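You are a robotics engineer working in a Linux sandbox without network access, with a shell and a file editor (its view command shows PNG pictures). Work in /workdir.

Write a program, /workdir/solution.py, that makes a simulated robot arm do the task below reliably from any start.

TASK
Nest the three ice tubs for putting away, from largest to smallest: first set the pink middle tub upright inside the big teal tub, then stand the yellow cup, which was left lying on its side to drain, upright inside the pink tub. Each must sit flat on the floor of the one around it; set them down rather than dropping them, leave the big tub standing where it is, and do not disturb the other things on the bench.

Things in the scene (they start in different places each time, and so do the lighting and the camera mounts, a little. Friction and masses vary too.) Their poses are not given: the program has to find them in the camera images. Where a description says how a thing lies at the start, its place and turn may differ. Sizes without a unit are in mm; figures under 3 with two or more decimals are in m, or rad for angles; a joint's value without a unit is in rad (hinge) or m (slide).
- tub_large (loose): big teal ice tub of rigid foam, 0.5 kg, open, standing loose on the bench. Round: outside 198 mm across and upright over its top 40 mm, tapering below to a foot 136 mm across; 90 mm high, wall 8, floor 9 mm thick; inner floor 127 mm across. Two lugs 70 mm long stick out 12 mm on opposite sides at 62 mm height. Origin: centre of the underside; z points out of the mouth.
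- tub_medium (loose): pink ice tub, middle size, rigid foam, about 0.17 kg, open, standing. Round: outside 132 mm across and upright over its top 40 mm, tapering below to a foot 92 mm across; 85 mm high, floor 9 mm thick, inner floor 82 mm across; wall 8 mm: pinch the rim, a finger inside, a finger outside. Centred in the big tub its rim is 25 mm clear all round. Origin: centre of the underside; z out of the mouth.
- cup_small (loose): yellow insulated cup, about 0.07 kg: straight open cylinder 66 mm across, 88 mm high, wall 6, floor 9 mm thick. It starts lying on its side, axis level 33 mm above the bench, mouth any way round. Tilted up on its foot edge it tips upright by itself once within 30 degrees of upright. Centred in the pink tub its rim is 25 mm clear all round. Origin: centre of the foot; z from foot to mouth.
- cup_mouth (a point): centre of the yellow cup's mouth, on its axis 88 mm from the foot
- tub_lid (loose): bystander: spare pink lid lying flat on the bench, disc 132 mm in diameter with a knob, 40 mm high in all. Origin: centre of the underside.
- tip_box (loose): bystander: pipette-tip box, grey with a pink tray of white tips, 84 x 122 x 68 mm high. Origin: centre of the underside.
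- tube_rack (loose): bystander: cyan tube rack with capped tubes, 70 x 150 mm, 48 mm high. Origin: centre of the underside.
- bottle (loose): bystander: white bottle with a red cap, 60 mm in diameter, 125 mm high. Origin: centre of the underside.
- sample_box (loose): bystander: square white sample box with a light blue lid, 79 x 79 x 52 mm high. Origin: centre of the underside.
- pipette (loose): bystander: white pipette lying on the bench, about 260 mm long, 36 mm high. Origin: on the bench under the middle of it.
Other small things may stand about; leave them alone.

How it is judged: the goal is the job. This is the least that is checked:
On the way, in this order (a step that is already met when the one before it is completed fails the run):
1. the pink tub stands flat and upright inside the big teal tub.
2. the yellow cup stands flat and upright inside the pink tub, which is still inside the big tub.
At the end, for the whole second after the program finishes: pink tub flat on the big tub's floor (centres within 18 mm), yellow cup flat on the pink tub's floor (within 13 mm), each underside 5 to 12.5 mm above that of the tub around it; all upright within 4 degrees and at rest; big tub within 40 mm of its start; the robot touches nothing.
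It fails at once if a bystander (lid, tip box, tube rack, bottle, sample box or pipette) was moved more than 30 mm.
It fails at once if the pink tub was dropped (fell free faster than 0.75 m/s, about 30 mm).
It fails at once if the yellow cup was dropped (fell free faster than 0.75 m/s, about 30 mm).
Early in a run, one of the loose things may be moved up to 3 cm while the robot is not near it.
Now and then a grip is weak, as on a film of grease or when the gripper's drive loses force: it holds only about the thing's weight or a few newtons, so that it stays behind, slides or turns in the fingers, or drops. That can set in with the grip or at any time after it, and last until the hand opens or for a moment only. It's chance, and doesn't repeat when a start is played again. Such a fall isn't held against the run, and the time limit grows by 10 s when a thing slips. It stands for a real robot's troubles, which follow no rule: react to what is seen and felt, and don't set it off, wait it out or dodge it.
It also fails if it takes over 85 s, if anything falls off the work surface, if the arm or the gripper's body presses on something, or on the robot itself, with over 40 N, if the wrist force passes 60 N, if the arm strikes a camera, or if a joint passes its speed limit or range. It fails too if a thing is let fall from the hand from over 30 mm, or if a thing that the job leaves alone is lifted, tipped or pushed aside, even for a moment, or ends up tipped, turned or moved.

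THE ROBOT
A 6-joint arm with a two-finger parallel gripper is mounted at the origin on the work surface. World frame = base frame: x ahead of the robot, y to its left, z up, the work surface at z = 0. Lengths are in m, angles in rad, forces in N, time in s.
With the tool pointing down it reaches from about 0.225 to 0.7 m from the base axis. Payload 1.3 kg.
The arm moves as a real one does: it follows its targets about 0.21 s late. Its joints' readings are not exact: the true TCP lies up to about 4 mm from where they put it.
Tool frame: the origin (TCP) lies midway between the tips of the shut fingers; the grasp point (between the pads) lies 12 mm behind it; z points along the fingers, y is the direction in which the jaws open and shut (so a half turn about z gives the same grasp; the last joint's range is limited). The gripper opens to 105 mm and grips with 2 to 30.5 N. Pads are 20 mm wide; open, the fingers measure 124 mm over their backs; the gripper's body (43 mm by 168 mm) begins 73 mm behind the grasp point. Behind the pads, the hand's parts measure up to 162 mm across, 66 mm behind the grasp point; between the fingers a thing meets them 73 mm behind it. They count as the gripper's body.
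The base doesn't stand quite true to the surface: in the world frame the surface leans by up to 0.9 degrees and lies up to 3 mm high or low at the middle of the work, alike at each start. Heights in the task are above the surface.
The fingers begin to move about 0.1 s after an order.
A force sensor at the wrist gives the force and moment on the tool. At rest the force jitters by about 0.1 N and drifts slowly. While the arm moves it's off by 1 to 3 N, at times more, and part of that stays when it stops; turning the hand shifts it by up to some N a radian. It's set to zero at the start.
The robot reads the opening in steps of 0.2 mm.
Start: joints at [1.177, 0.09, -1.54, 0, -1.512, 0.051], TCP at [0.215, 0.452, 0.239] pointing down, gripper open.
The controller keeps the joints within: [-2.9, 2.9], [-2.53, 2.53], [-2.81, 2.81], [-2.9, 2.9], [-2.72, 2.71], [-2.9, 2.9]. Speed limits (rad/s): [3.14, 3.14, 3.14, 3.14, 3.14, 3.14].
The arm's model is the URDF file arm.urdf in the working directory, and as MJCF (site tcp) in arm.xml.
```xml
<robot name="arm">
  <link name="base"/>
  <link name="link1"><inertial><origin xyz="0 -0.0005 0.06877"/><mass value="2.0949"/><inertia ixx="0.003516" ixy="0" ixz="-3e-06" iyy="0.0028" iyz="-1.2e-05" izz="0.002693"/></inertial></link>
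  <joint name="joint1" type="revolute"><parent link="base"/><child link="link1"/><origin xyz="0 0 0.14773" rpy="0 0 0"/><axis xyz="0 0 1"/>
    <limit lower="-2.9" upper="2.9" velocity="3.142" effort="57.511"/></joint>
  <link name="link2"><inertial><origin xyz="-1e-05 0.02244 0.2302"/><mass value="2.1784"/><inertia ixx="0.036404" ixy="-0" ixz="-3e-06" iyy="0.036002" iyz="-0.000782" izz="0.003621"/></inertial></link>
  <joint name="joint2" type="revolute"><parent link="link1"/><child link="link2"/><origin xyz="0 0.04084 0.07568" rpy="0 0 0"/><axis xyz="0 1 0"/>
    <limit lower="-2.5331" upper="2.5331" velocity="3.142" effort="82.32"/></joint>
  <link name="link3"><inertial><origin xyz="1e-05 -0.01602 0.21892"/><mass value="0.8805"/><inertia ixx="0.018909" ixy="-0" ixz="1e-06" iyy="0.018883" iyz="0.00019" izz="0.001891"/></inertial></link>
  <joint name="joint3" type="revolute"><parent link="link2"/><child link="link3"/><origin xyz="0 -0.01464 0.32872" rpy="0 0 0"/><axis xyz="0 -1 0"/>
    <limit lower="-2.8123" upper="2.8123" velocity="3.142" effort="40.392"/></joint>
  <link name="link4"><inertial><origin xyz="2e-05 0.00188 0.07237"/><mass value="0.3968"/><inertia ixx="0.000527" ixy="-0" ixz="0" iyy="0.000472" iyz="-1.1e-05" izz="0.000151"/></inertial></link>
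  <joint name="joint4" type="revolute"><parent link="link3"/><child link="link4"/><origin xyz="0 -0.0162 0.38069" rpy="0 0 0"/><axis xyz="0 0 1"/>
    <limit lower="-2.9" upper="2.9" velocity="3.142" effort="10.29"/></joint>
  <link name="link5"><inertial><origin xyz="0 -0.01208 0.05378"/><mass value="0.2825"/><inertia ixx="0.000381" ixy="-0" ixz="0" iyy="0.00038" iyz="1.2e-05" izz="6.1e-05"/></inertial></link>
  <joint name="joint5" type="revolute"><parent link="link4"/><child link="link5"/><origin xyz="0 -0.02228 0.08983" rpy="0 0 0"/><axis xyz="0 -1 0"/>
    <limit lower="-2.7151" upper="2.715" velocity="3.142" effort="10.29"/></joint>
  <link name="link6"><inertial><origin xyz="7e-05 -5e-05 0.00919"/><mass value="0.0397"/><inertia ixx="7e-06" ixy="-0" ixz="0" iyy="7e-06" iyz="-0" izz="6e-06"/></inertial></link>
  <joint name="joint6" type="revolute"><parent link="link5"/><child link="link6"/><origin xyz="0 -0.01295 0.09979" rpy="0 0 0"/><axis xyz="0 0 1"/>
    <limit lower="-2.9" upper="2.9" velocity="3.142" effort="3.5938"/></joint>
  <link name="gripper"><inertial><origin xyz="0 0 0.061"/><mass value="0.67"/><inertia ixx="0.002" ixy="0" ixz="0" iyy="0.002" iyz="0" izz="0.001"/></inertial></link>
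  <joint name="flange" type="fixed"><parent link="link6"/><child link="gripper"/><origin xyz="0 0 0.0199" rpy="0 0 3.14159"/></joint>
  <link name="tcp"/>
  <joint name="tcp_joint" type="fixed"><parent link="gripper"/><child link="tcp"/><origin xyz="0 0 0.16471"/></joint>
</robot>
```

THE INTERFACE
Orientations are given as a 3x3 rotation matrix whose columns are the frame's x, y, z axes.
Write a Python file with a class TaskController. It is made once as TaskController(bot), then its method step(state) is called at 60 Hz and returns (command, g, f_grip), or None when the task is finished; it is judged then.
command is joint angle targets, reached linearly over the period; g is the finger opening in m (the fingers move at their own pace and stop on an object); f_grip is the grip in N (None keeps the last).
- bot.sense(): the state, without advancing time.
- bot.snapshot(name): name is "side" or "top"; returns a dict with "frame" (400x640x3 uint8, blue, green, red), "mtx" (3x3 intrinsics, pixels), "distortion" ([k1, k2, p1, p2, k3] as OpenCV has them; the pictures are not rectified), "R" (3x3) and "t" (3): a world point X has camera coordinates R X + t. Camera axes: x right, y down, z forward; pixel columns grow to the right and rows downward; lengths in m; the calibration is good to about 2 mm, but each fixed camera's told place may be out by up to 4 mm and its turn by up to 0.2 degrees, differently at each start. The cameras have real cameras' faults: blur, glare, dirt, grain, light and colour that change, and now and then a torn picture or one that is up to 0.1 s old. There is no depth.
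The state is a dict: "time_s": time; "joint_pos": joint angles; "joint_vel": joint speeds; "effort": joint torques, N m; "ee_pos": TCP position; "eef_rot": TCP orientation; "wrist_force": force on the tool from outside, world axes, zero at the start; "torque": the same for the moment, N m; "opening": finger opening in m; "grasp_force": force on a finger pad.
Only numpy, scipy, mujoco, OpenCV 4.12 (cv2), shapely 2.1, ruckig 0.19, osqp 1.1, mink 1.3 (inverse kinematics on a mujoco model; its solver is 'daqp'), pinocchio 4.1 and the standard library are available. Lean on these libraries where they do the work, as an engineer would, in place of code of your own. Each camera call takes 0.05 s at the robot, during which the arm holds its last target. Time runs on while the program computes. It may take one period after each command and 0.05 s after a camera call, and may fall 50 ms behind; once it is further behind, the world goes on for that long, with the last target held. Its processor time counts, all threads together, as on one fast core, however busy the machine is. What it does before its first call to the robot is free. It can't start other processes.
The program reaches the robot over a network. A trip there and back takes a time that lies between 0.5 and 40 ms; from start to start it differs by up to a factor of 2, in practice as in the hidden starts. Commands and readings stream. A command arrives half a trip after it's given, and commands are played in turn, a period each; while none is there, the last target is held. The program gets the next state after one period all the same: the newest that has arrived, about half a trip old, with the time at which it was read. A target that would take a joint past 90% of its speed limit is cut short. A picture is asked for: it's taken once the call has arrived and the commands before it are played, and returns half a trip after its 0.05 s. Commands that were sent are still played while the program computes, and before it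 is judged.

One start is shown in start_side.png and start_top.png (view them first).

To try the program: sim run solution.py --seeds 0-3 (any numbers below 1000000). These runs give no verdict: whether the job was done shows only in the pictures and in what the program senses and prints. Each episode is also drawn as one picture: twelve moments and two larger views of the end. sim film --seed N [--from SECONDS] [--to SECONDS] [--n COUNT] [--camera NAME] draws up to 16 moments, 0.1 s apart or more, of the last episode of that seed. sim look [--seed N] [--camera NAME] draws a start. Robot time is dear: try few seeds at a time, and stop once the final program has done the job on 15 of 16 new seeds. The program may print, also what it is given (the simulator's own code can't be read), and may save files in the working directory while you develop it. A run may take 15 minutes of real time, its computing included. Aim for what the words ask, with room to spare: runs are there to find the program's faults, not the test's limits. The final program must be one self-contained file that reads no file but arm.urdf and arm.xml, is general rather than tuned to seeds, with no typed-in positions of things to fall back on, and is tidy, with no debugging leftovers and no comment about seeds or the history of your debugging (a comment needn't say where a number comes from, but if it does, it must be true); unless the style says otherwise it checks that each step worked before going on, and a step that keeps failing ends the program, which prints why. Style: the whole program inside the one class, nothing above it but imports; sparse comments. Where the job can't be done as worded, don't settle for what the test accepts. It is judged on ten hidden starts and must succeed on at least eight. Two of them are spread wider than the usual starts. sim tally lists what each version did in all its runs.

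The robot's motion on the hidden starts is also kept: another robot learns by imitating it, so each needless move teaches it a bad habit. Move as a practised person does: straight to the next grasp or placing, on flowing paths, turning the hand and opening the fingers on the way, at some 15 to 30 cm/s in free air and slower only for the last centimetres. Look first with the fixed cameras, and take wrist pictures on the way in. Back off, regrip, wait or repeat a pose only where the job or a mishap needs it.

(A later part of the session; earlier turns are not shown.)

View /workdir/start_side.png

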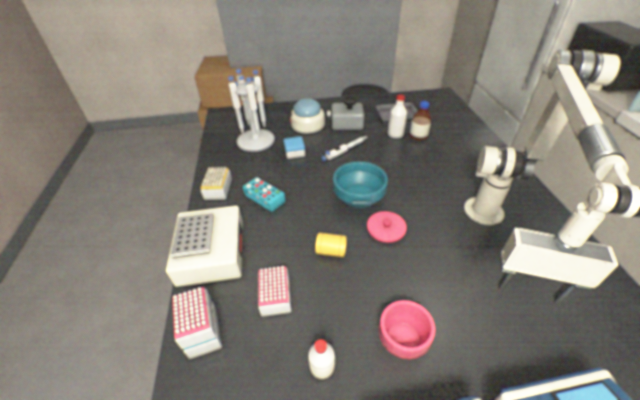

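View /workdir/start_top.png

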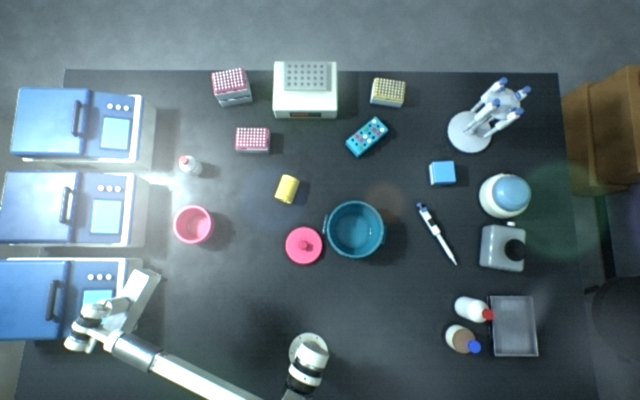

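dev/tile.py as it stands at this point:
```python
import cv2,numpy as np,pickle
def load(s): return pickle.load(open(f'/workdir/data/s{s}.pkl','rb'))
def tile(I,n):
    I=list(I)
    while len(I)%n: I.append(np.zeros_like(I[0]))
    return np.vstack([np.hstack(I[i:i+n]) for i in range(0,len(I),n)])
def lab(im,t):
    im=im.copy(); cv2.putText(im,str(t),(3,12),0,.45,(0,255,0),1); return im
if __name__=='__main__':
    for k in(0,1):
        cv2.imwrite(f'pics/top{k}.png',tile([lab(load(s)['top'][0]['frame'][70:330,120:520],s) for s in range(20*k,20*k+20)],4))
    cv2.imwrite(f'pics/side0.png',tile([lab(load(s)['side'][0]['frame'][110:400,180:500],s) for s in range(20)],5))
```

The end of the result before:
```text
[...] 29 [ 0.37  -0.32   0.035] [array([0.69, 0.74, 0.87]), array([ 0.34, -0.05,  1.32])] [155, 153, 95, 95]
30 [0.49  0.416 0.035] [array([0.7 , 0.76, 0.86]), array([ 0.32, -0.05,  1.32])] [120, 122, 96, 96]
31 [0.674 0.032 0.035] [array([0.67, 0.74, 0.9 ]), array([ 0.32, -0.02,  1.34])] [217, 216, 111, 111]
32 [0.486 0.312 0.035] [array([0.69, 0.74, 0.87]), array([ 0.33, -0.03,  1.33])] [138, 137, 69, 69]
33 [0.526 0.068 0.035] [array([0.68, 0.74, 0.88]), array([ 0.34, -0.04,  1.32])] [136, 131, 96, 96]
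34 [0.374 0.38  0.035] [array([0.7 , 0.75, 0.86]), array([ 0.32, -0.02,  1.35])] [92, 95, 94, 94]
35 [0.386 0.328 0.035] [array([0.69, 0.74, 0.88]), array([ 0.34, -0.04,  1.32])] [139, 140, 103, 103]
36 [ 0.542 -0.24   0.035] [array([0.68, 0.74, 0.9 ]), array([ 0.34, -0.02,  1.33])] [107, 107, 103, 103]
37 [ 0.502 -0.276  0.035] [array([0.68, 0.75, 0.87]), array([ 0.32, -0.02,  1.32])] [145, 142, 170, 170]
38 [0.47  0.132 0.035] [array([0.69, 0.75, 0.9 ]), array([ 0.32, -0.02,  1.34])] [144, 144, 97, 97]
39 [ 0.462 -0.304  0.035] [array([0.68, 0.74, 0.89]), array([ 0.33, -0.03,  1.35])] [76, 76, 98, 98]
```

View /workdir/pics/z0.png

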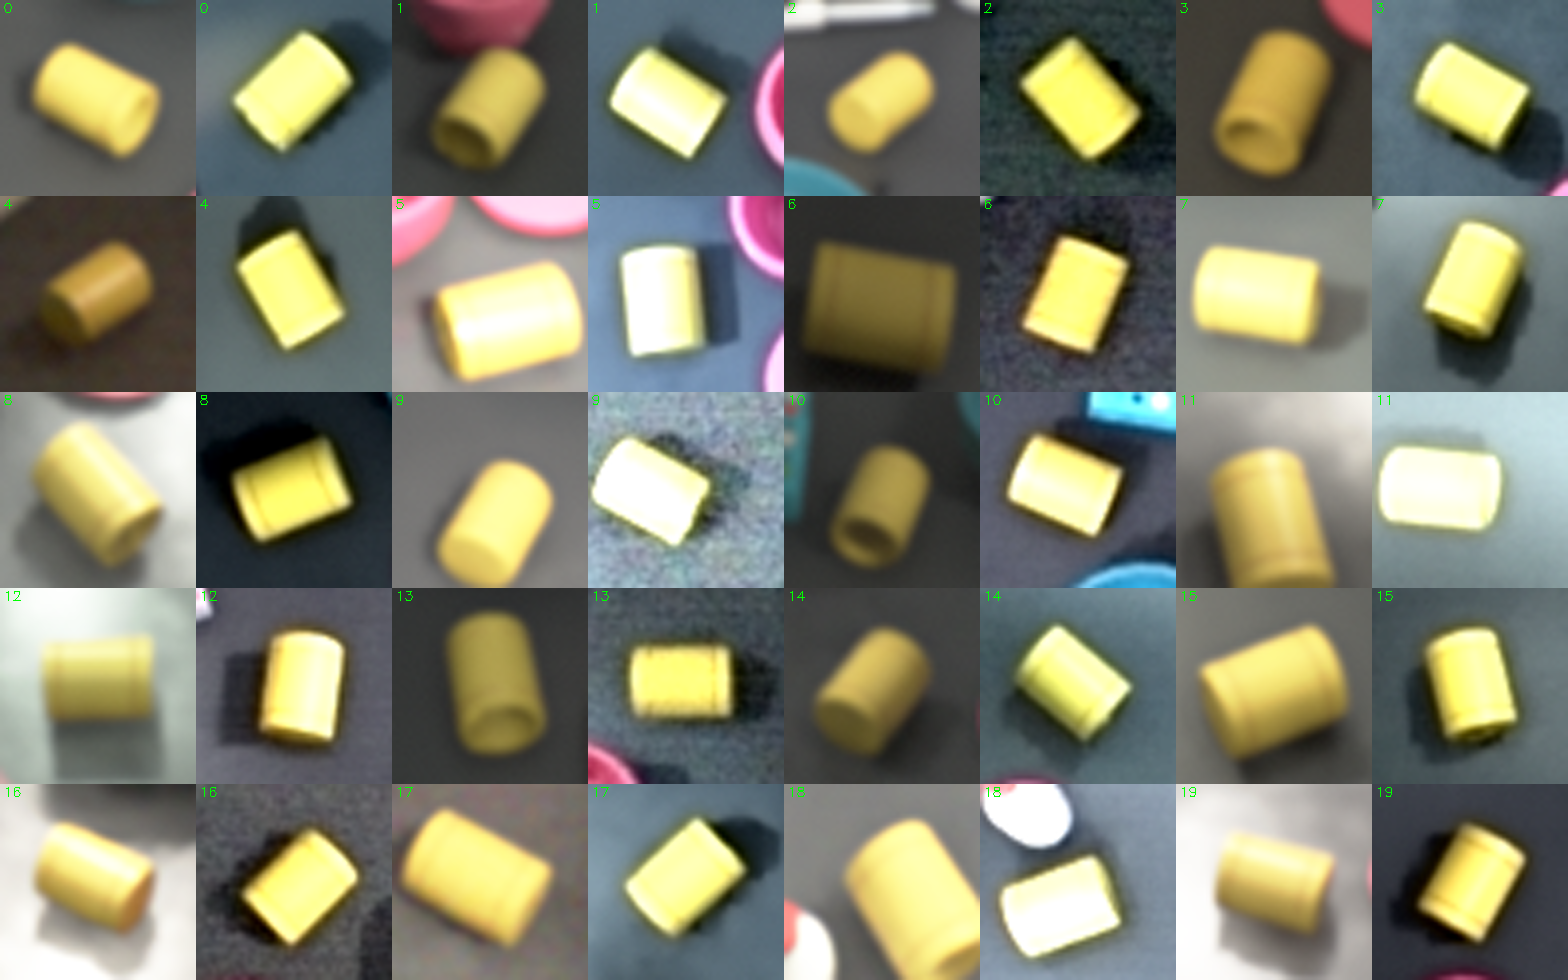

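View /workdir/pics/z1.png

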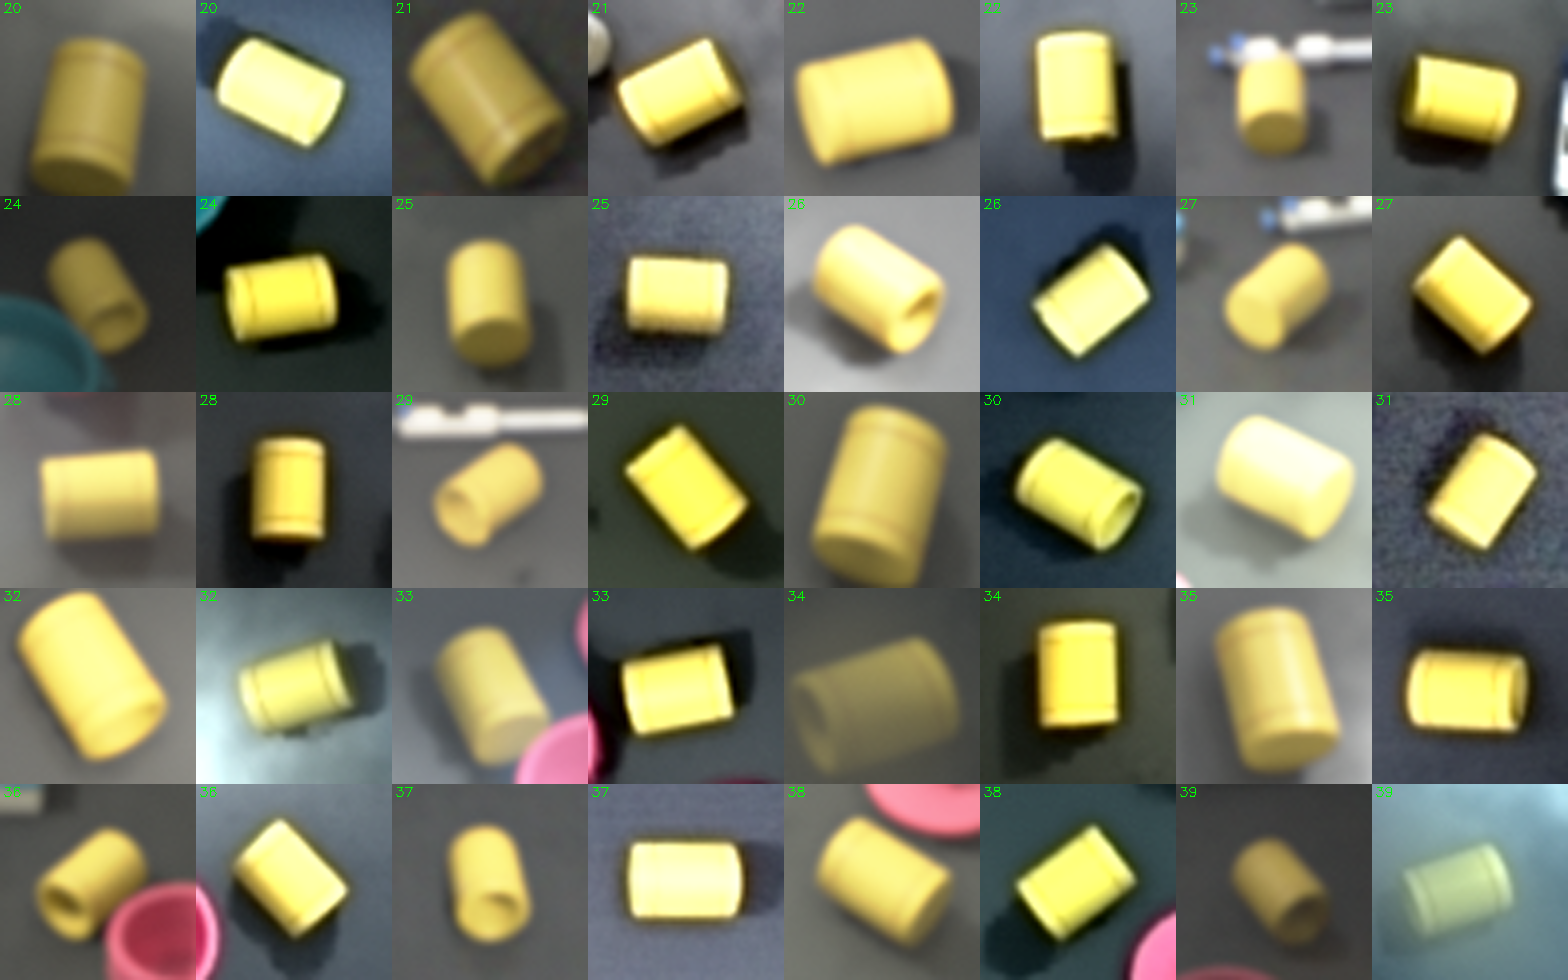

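```bash
cd /workdir; cat > dev/vis.py <<'E'
from types import SimpleNamespace as Record
import cv2, numpy as np
from scipy.spatial.transform import Rotation
class V:
    UP=np.array([0,0,1.])
    PROFILE={'tub':[(.068,0),(.099,.05),(.099,.09)],'pink':[(.046,0),(.066,.045),(.066,.085)],'cup':[(.033,0),(.033,.088)],'lid':[(.066,0),(.066,.012)]}
    CELL=.005; CORNER=np.array([.1,-.62]); GRID=(150,248)
    plane=np.zeros(3)
    def bench(s,p): return s.plane[0]+s.plane[1]*(p[...,0]-.5)+s.plane[2]*p[...,1]
    def view(s,c):
        im=cv2.undistort(c['frame'],c['mtx'],c['distortion'])
        b,g,r=cv2.split(cv2.GaussianBlur(im.astype(np.float32),(0,0),.8))
        pink=np.maximum(r-g-np.maximum(g-b,0),-10)
        tint={'tub':np.maximum(np.minimum(g,b)-r,-10),'pink':pink,'lid':pink,'cup':np.maximum(np.minimum(r,g)-b,-10)}
        return Record(image=im,tint=tint,P=c['mtx']@np.c_[c['R'],c['t']],eye=-c['R'].T@c['t'])
    def project(s,v,X):
        h=X@v.P[:,:3].T+v.P[:,3]; return h[...,:2]/h[...,2:]
    def frame(s,p,a):
        a=a/np.linalg.norm(a); x=s.UP-a[2]*a if abs(a[2])<.995 else np.array([1.,0,0])-a[0]*a
        x=x/np.linalg.norm(x); T=np.eye(4); T[:3]=np.c_[x,np.cross(a,x),a,p]; return T
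    def rings(s,k,n=36):
        t=np.arange(n)*2*np.pi/n; H=s.PROFILE[k][-1][1]
        return np.vstack([np.c_[r*np.cos(t),r*np.sin(t),np.full(n,z-H/2)] for r,z in s.PROFILE[k]])
    def outline(s,v,k,T,n=64):
        X=s.rings(k)@T[:3,:3].T+T[:3,3]; u=s.project(v,X)
        i=cv2.convexHull(u.astype(np.float32),returnPoints=False)[:,0]; i=np.r_[i,i[0]]
        d=np.diff(u[i],axis=0); l=np.hypot(*d.T); L=np.r_[0,l.cumsum()]
        t=(np.arange(n)+.5)*L[-1]/n; j=np.searchsorted(L,t)-1; w=((t-L[j])/l[j])[:,None]
        return X[i[j]]*(1-w)+X[i[j+1]]*w, np.c_[d[j,1],-d[j,0]]/l[j,None]
    def sample(s,im,u): return cv2.remap(im,u.astype(np.float32),None,cv2.INTER_LINEAR,borderMode=cv2.BORDER_REPLICATE)
    def fit(s,views,k,T,sp,sr,off=1.):
        T=T.copy(); n=len(views); x=np.zeros(6+3*n)
        prior=1/np.r_[sp,sr,[off,off,.7]*n]**2
        for reach in(8,6,4,3,2.5,2.5):
            A=np.diag(prior); B=-prior*x; q=[]
            st=np.arange(-reach-1,reach+1.1,.5)
            for m,v in enumerate(views):
                X,N=s.outline(v,k,T); u=s.project(v,X); o=x[6+3*m:9+3*m]
                pr=s.sample(v.tint[k],(u+o[:2]+o[2]*N)[:,None]+st[:,None]*N[:,None])
                fall=np.maximum(pr[:,:-4]-pr[:,4:],0); c=st[2:-2]
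                pk=(fall*np.exp(-.5*(c/reach)**2)).argmax(1); top=fall[np.arange(len(X)),pk]
                w=np.maximum(fall-.5*top[:,None],0)*(abs(c-c[pk,None])<=2.5)+1e-6
                r=(w*c).sum(1)/w.sum(1)
                g=np.clip(top/max(6,.5*np.median(top)),0,1)**2
                W=g/(1+(r/(reach/3))**2)**2/1.5**2
                dep=X@v.P[2,:3]+v.P[2,3]
                Jt=(N@v.P[:2,:3]-(N*u).sum(1)[:,None]*v.P[2,:3])/dep[:,None]
                J=np.zeros((len(X),len(x))); J[:,:3]=Jt; J[:,3:6]=np.cross(X-T[:3,3],Jt); J[:,6+3*m:8+3*m]=N; J[:,8+3*m]=1
                A+=J.T@(W[:,None]*J); B+=J.T@(W*r); q.append((g*np.exp(-.5*r*r)).mean())
            d=np.linalg.solve(A,B); x+=d; T[:3,3]+=d[:3]; T[:3,:3]=Rotation.from_rotvec(d[3:6]).as_matrix()@T[:3,:3]
        return Record(pose=T,q=np.array(q),off=x[6:].reshape(-1,3))
    def overhead(s,v,im,z):
        M=v.P@np.array([[0,s.CELL,s.CORNER[0]],[s.CELL,0,s.CORNER[1]],[0,0,z],[0,0,1]])
        return cv2.warpPerspective(im,M,s.GRID[::-1],flags=cv2.INTER_LINEAR|cv2.WARP_INVERSE_MAP)
    def spots(s,views,k,z,n):
        R=s.PROFILE[k][-1][0]/s.CELL
        m=cv2.GaussianBlur(np.prod([np.sqrt(np.clip(s.overhead(v,v.tint[k],z),4,80)) for v in views],0),(0,0),.55*R)
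        for _ in range(n):
            i,j=np.unravel_index(m.argmax(),m.shape); yield np.r_[s.CORNER+s.CELL*np.array([i,j]),z]
            cv2.circle(m,(int(j),int(i)),int(1.6*R),0,-1)
    def find(s,views,k):
        z=.033 if k=='cup' else s.PROFILE[k][-1][1]/2
        ax=[np.array([np.cos(t),np.sin(t),0]) for t in np.arange(4)*np.pi/4] if k=='cup' else [s.UP]
        F=[s.fit(views,k,s.frame(p+s.bench(p)*s.UP,a),[.05,.05,1e-4],[1e-4,1e-4,1]) for p in s.spots(views,k,z,2) for a in ax]
        F.sort(key=lambda f:-f.q.sum()); return F
E
cat > dev/t1.py <<'E'
from tile import *; from vis import *; import time
cv2.setNumThreads(1); np.set_printoptions(precision=2,suppress=True,linewidth=200)
v=V(); Z={k:[] for k in v.PROFILE}; I=[]; cups={}
for s in range(40):
    d=load(s); t=time.time(); vs=[v.view(d[n][0]) for n in('side','top')]; out=[]
    ims=[cv2.resize(w.image,None,fx=2,fy=2) for w in vs]
    for k in v.PROFILE:
        F=v.find(vs,k); f=F[0]; o=[g for g in F if np.linalg.norm(g.pose[:3,3]-f.pose[:3,3])>.03]
        g=v.fit(vs,k,f.pose,[.05]*3,[1e-4,1e-4,1]); z=.033 if k=='cup' else v.PROFILE[k][-1][1]/2
        Z[k].append(np.r_[g.pose[:3,3]-[0,0,z],g.off.ravel()])
        out.append(f"{k} {f.q} / {o[0].q if o else ''} z{1e3*Z[k][-1][2]:.0f}")
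        if k=='cup': cups[s]=g
        for w,im in zip(vs,ims):
            for u in v.project(w,v.outline(w,k,f.pose)[0]): cv2.circle(im,tuple(np.round(u*2+.5).astype(int)),0,(0,255,0),-1)
    print(s,*out,f'{time.time()-t:.2f}')
    if s in(4,9,11,13,33,39): I+=[np.hstack([ims[0][220:740,400:900],ims[1][140:660,280:980]])]
cv2.imwrite('pics/f.png',cv2.resize(tile(I,2),None,fx=.8,fy=.8)); pickle.dump(cups,open('data/cups.pkl','wb'))
for k in Z:
    z=np.array(Z[k]); A=np.c_[np.ones(40),z[:,0]-.5,z[:,1]]; c=np.linalg.lstsq(A,z[:,2])[0]; print(k,c*1e3,(z[:,2]-A@c).std()*1e3,z[:,3:].mean(0),z[:,3:].std(0),z[:,:2].min(0),z[:,:2].max(0),np.hypot(*z[:,:2].T).max())
A=[];b=[]
for i,k in enumerate(Z):
    for s,z in enumerate(Z[k]): A.append(np.r_[z[0]-.5,z[1],np.eye(4)[i],np.eye(40)[s]]); b.append(z[2])
A=np.array(A);b=np.array(b); c=np.linalg.solve(A.T@A+np.diag([0]*6+[.1]*40),A.T@b); print(c[:6]*1e3,c[6:].std()*1e3,(b-A@c).std()*1e3)
E
OMP_NUM_THREADS=1 python dev/t1.py
```

View /workdir/pics/f.png

```text
0 tub [0.87 0.97] / [0.19 0.29] z5 pink [0.93 0.92] / [0.25 0.98] z5 cup [0.98 0.88] / [0.42 0.42] z4 lid [0.97 0.99] / [0.22 0.61] z11 0.10
1 tub [0.88 0.92] / [0.14 0.22] z3 pink [0.86 0.89] / [0.29 0.99] z3 cup [0.97 0.9 ] /  z6 lid [0.97 0.99] / [0.45 0.72] z13 0.10
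2 tub [0.81 0.94] / [0.25 0.16] z-2 pink [0.95 0.93] / [0.15 0.99] z-8 cup [0.99 0.96] / [0.4  0.27] z-5 lid [0.99 0.99] / [0.33 0.89] z4 0.09
3 tub [0.85 0.87] / [0.03 0.21] z-1 pink [0.93 0.96] / [0.3  0.99] z1 cup [0.98 0.94] / [0.41 0.35] z-1 lid [0.99 0.99] / [0.41 0.86] z7 0.09
4 tub [0.83 0.91] / [0.1  0.16] z-1 pink [0.92 0.99] / [0.32 0.99] z2 cup [0.94 0.85] / [0.42 0.43] z4 lid [0.97 0.99] / [0.34 0.56] z12 0.09
5 tub [0.85 0.96] / [0.32 0.13] z-0 pink [0.83 0.76] / [0.09 0.99] z-7 cup [0.96 0.89] / [0.22 0.22] z1 lid [0.91 0.99] / [0.45 0.68] z8 0.10
6 tub [0.82 0.95] / [0.23 0.28] z-2 pink [0.88 0.87] / [0.25 0.98] z4 cup [0.97 0.89] / [0.27 0.41] z-8 lid [0.98 0.98] / [0.49 0.75] z3 0.10
7 tub [0.69 0.91] / [0.27 0.19] z3 pink [0.95 0.95] / [0.16 0.99] z-2 cup [0.96 0.95] / [0.39 0.44] z2 lid [0.96 0.99] / [0.37 0.61] z7 0.09
8 tub [0.86 0.95] / [0.14 0.1 ] z2 pink [0.93 0.99] / [0.28 1.  ] z7 cup [0.87 0.99] / [0.45 0.47] z1 lid [0.94 1.  ] / [0.42 0.98] z11 0.09
9 tub [0.89 0.85] / [0.11 0.21] z-0 pink [0.84 0.57] / [0.15 0.97] z-12 cup [0.98 0.9 ] /  z-3 lid [0.98 0.96] / [0.34 0.61] z6 0.09
10 tub [0.74 0.95] / [0.21 0.16] z-1 pink [0.88 0.68] / [0.26 0.99] z-2 cup [0.96 0.83] /  z-5 lid [0.98 0.99] / [0.47 0.59] z6 0.09
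11 tub [0.71 0.65] / [0.08 0.15] z6 pink [0.2  0.99] / [0.84 0.17] z-5 cup [0.97 0.76] /  z-3 lid [0.67 0.98] / [0.45 0.13] z13 0.09
12 tub [0.75 0.94] / [0.23 0.08] z5 pink [0.94 0.8 ] / [0.32 0.99] z4 cup [0.96 0.94] / [0.25 0.27] z-3 lid [0.98 0.98] / [0.47 0.47] z13 0.11
13 tub [0.79 0.92] / [0.08 0.15] z11 pink [0.75 0.98] / [0.19 0.99] z10 cup [0.98 0.96] / [0.24 0.42] z11 lid [0.73 0.99] / [0.23 0.56] z18 0.09
14 tub [0.87 0.91] / [0.15 0.18] z1 pink [0.86 0.94] / [0.29 1.  ] z3 cup [0.96 0.9 ] / [0.43 0.36] z1 lid [0.96 0.99] / [0.47 0.9 ] z11 0.10
15 tub [0.82 0.92] / [0.12 0.09] z1 pink [0.76 0.79] / [0.27 0.98] z3 cup [0.87 0.94] / [0.36 0.42] z-2 lid [0.98 0.98] / [0.46 0.75] z9 0.13
16 tub [0.83 0.94] / [0.24 0.21] z-3 pink [0.75 0.95] / [0.17 0.99] z-4 cup [0.76 0.94] / [0.28 0.25] z-4 lid [0.97 0.99] / [0.55 0.84] z7 0.10
17 tub [0.85 0.94] / [0.1  0.13] z6 pink [0.91 0.99] / [0.3 1. ] z11 cup [0.97 0.86] / [0.53 0.34] z6 lid [0.97 0.99] / [0.4  0.94] z14 0.10
18 tub [0.72 0.81] / [0.06 0.16] z-9 pink [0.83 0.56] / [0.2  0.98] z4 cup [0.7 0.6] /  z-2 lid [0.97 0.98] / [0.49 0.45] z7 0.09
19 tub [0.9  0.93] / [0.15 0.2 ] z-3 pink [0.88 0.86] / [0.26 0.99] z5 cup [0.84 0.97] / [0.39 0.41] z-1 lid [0.97 1.  ] / [0.46 0.97] z9 0.09
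20 tub [0.83 0.93] / [0.11 0.25] z-4 pink [0.9  0.65] / [0.3  0.99] z8 cup [0.97 0.91] /  z-2 lid [0.99 0.99] / [0.47 0.98] z8 0.09
21 tub [0.81 0.94] / [0.15 0.14] z5 pink [0.83 0.78] / [0.35 0.99] z-1 cup [0.9  0.91] / [0.26 0.37] z11 lid [0.96 0.98] / [0.49 0.54] z14 0.09
22 tub [0.94 0.91] / [0.12 0.08] z3 pink [0.84 0.91] / [0.25 0.98] z-1 cup [0.97 0.91] / [0.29 0.31] z5 lid [0.98 0.99] / [0.38 0.95] z6 0.10
23 tub [0.73 0.89] / [0.14 0.11] z-0 pink [0.94 0.97] / [0.27 1.  ] z3 cup [0.89 0.91] / [0.3  0.44] z-2 lid [0.98 0.99] / [0.48 0.64] z11 0.09
24 tub [0.74 0.92] / [0.13 0.21] z10 pink [0.92 0.98] / [0.32 1.  ] z7 cup [0.93 0.98] /  z8 lid [0.99 0.99] / [0.21 0.54] z14 0.09
25 tub [0.78 0.93] / [0.19 0.24] z2 pink [0.89 0.98] / [0.28 1.  ] z-4 cup [0.97 0.87] / [0.48 0.33] z-1 lid [0.98 0.99] / [0.44 0.66] z6 0.09
26 tub [0.83 0.87] / [0.24 0.15] z-6 pink [0.74 0.97] / [0.21 0.99] z4 cup [0.87 0.89] / [0.32 0.31] z-5 lid [0.97 0.99] / [0.48 0.93] z7 0.09
27 tub [0.83 0.97] / [0.14 0.11] z-3 pink [0.94 0.85] / [0.23 0.99] z-1 cup [0.97 0.91] / [0.42 0.33] z-1 lid [0.96 0.99] / [0.43 0.56] z7 0.09
28 tub [0.89 0.87] / [0.18 0.25] z-1 pink [0.83 0.96] / [0.25 0.99] z3 cup [0.97 0.97] / [0.34 0.46] z1 lid [0.97 1.  ] / [0.44 0.98] z8 0.09
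29 tub [0.78 0.98] / [0.15 0.12] z-1 pink [0.94 0.82] / [0.21 0.98] z-9 cup [0.97 0.95] / [0.35 0.26] z-0 lid [0.99 0.99] / [0.48 0.53] z7 0.09
30 tub [0.74 0.96] / [0.13 0.1 ] z3 pink [0.85 0.99] / [0.25 0.99] z2 cup [0.98 0.97] / [0.39 0.47] z-5 lid [0.98 0.99] / [0.48 0.97] z9 0.09
31 tub [0.75 0.91] / [0.08 0.11] z8 pink [0.65 0.97] / [0.26 0.99] z-0 cup [0.93 0.95] / [0.38 0.42] z9 lid [0.94 0.97] / [0.26 0.77] z19 0.10
32 tub [0.83 0.94] / [0.07 0.09] z6 pink [0.88 0.98] / [0.3 1. ] z4 cup [0.97 0.9 ] / [0.42 0.47] z6 lid [0.95 1.  ] / [0.4  0.97] z12 0.09
33 tub [0.7  0.92] / [0.12 0.09] z0 pink [0.83 0.99] / [0.28 0.99] z-1 cup [0.91 0.95] / [0.27 0.41] z-3 lid [0.97 0.99] / [0.47 0.72] z6 0.09
34 tub [0.71 0.94] / [0.13 0.14] z-8 pink [0.81 0.88] / [0.13 1.  ] z1 cup [0.96 0.96] / [0.14 0.4 ] z-11 lid [0.69 0.99] / [0.45 0.82] z5 0.09
35 tub [0.78 0.95] / [0.06 0.1 ] z1 pink [0.84 0.63] / [0.2  0.99] z7 cup [0.94 0.97] / [0.35 0.44] z-1 lid [0.83 0.98] / [0.5  0.66] z10 0.09
36 tub [0.73 0.97] / [0.2  0.23] z0 pink [0.86 0.92] / [0.18 1.  ] z4 cup [0.98 0.84] / [0.37 0.33] z2 lid [0.76 0.99] / [0.48 0.81] z11 0.09
37 tub [0.75 0.94] / [0.07 0.16] z2 pink [0.79 0.59] / [0.23 0.9 ] z-10 cup [0.97 0.93] / [0.3  0.21] z2 lid [0.88 0.96] / [0.5  0.43] z12 0.09
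38 tub [0.72 0.91] / [0.17 0.21] z4 pink [0.81 0.95] / [0.27 0.99] z4 cup [0.91 0.94] / [0.26 0.26] z5 lid [0.96 0.99] / [0.43 0.9 ] z12 0.09
39 tub [0.8  0.89] / [0.08 0.17] z-3 pink [0.7  0.98] / [0.29 0.99] z2 cup [0.9  0.93] / [0.37 0.27] z-0 lid [0.97 0.99] / [0.51 0.88] z8 0.09
tub [ 0.56  9.32 -6.43] 3.870055070095643 [-0.01 -0.01 -0.03 -0.02  0.03  0.04] [0.45 0.14 0.19 0.22 0.51 0.21] [ 0.38 -0.38] [0.72 0.42] 0.7159661470217064
pink [ 1.18 -0.34 -9.32] 4.562799035304498 [-0.03  0.02  0.36  0.08  0.03  0.04] [0.48 0.13 0.4  0.21 0.5  0.52] [ 0.32 -0.39] [0.69 0.39] 0.7182111861416614
cup [ 0.4  11.41 -1.79] 4.716265272229563 [-0.01  0.03  0.03  0.01  0.    0.42] [0.47 0.13 0.29 0.24 0.53 0.61] [ 0.34 -0.39] [0.67 0.42] 0.7141451903657977
lid [ 11.2   11.1  -21.24] 3.566061318466893 [-0.19  0.17  0.4   0.11  0.16  1.19] [0.48 0.14 0.4  0.25 0.47 0.58] [ 0.32 -0.06] [0.42 0.07] 0.42506374279364223
[ 1.28 -5.95  0.77  1.15  0.75  9.77] 3.383920884807083 2.536607068132886
```

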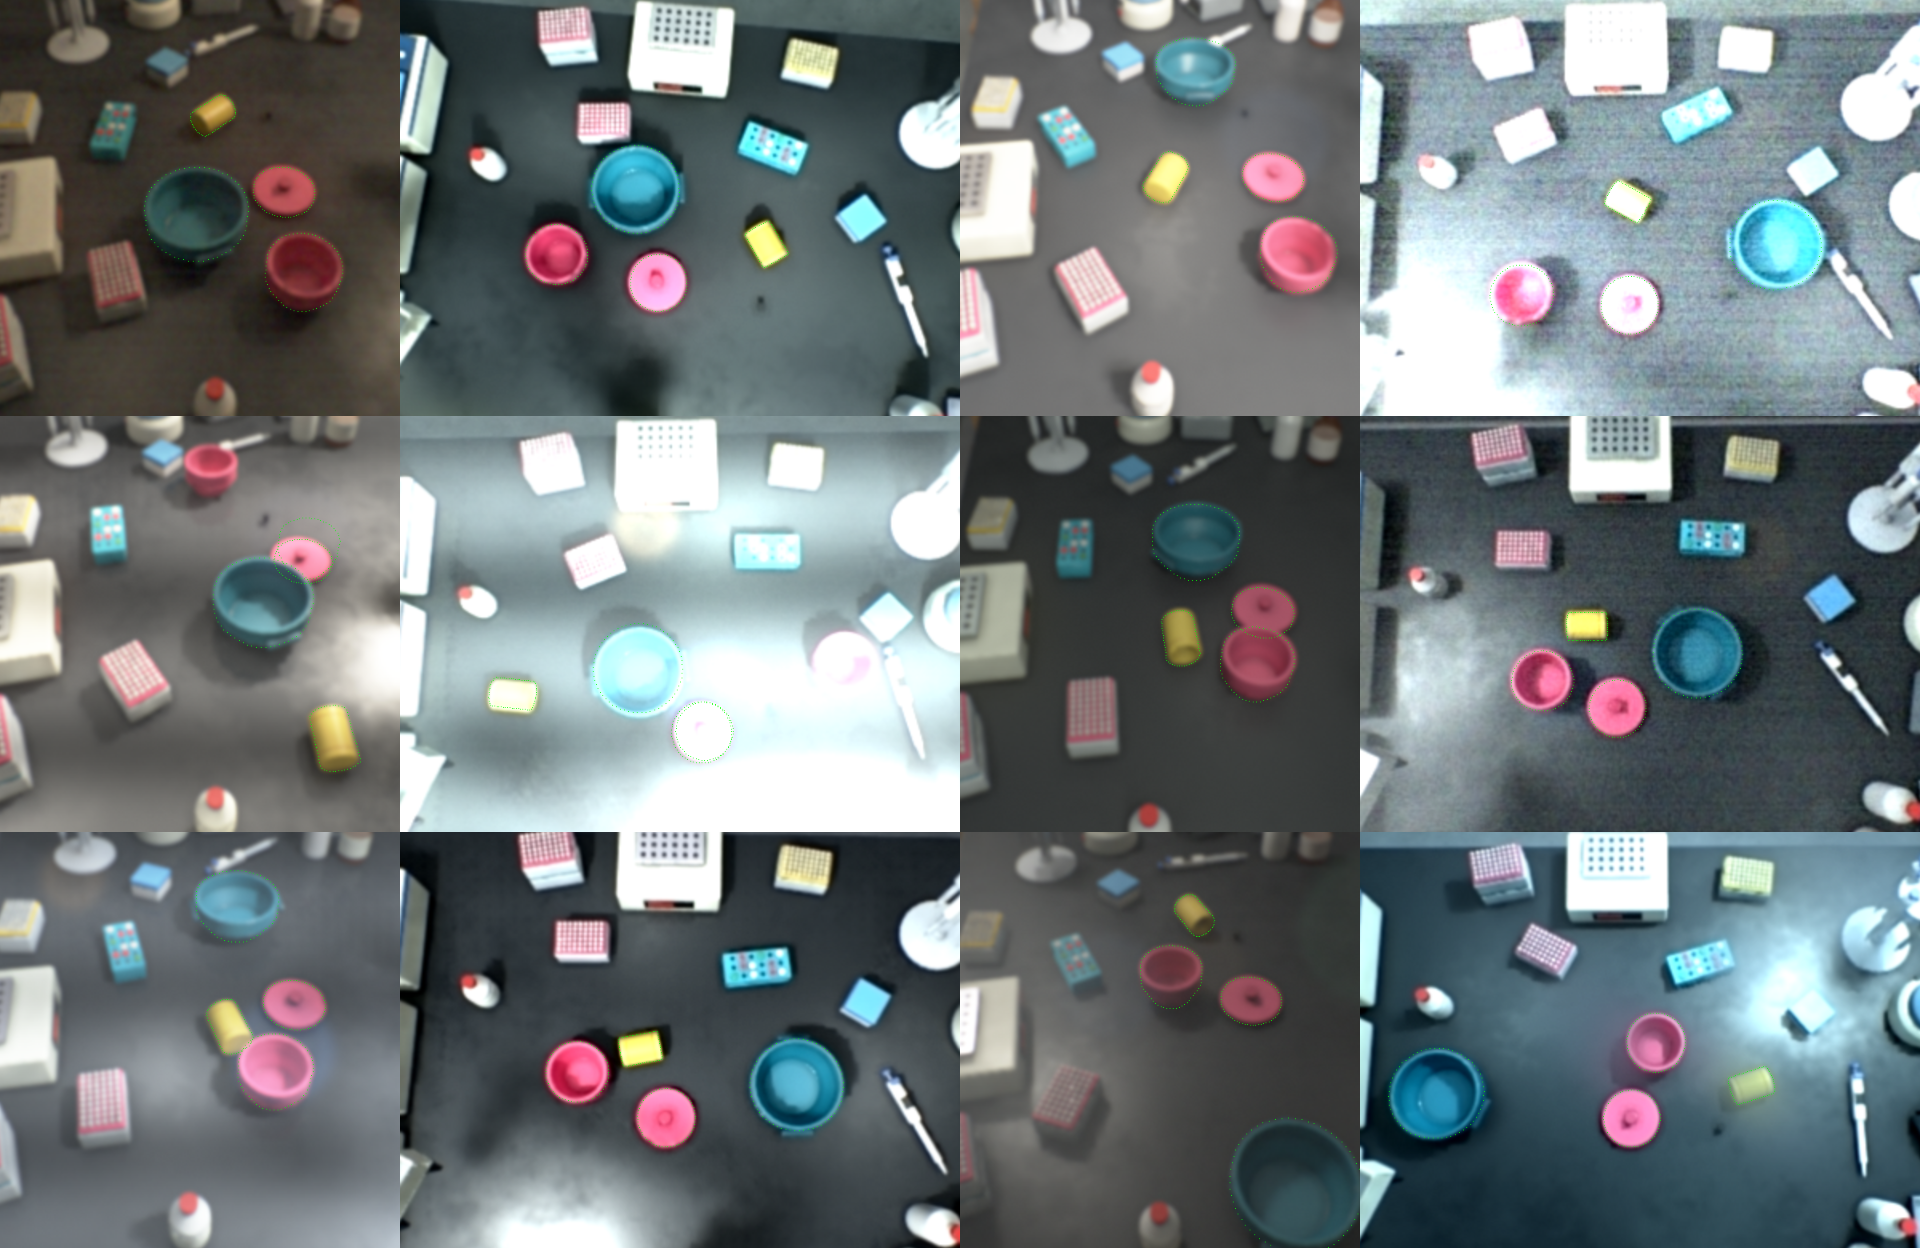

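```bash
cd /workdir; cat > dev/t2.py <<'E'
from tile import *; from vis import *; import time
from scipy.ndimage import gaussian_filter1d as gf
np.set_printoptions(precision=2,suppress=True,linewidth=200)
v=V(); cups=pickle.load(open('data/cups.pkl','rb'))
L=dict(zip(range(40),"MMFMF???MFM??MF?F???FFFFMFMF?MFFMFMFMM?M"))
plot=np.full((900,1400,3),255,np.uint8); I=[]; M=[[],[]]
for s in range(40):
    d=load(s); vs=[v.view(d[n][0]) for n in('side','top')]; T=cups[s].pose.copy()
    if (vs[0].eye-T[:3,3])@T[:3,2]<0: T=v.frame(T[:3,3],-T[:3,2])
    if L[s]=='F': T=v.frame(T[:3,3],-T[:3,2])
    for m,w in enumerate(vs):
        c,a=T[:3,3],T[:3,2]; e=w.eye-c; e/=np.linalg.norm(e); n=e-(e@a)*a; n/=np.linalg.norm(n); b=np.cross(a,n)
        th=np.linspace(-.9,.9,40); z=np.arange(-50,51)*1e-3
        X=c+z[None,:,None]*a+.033*(np.cos(th)[:,None]*n+np.sin(th)[:,None]*b)[:,None]
        P=v.sample(w.image.astype(np.float32),v.project(w,X)+cups[s].off[m,:2])
        p=np.log(P.sum(2).mean(0)); h=gf(p,2,order=2,truncate=6)
        I.append(lab(cv2.resize(P.astype(np.uint8),(200,80)),f'{s}{L[s]} {e@a:.2f}'))
        if L[s]!='?':
            M[m].append(h); cv2.polylines(plot,[np.c_[700+z*13e3,225+450*m-h*1.5e4].astype(np.int32)],0,(200,150,150))
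for m in(0,1):
    cv2.polylines(plot,[np.c_[700+z*13e3,225+450*m-np.median(M[m],0)*1.5e4].astype(np.int32)],0,(0,0,255),2)
for k in range(-50,51,5): cv2.line(plot,(700+13*k,0),(700+13*k,900),(220,220,220)); cv2.putText(plot,str(k),(700+13*k,450),0,.4,(0,0,0))
cv2.imwrite('pics/g.png',plot); cv2.imwrite('pics/u.png',tile(I,8))
E
python dev/t2.py
```

View /workdir/pics/g.png

View /workdir/pics/u.png

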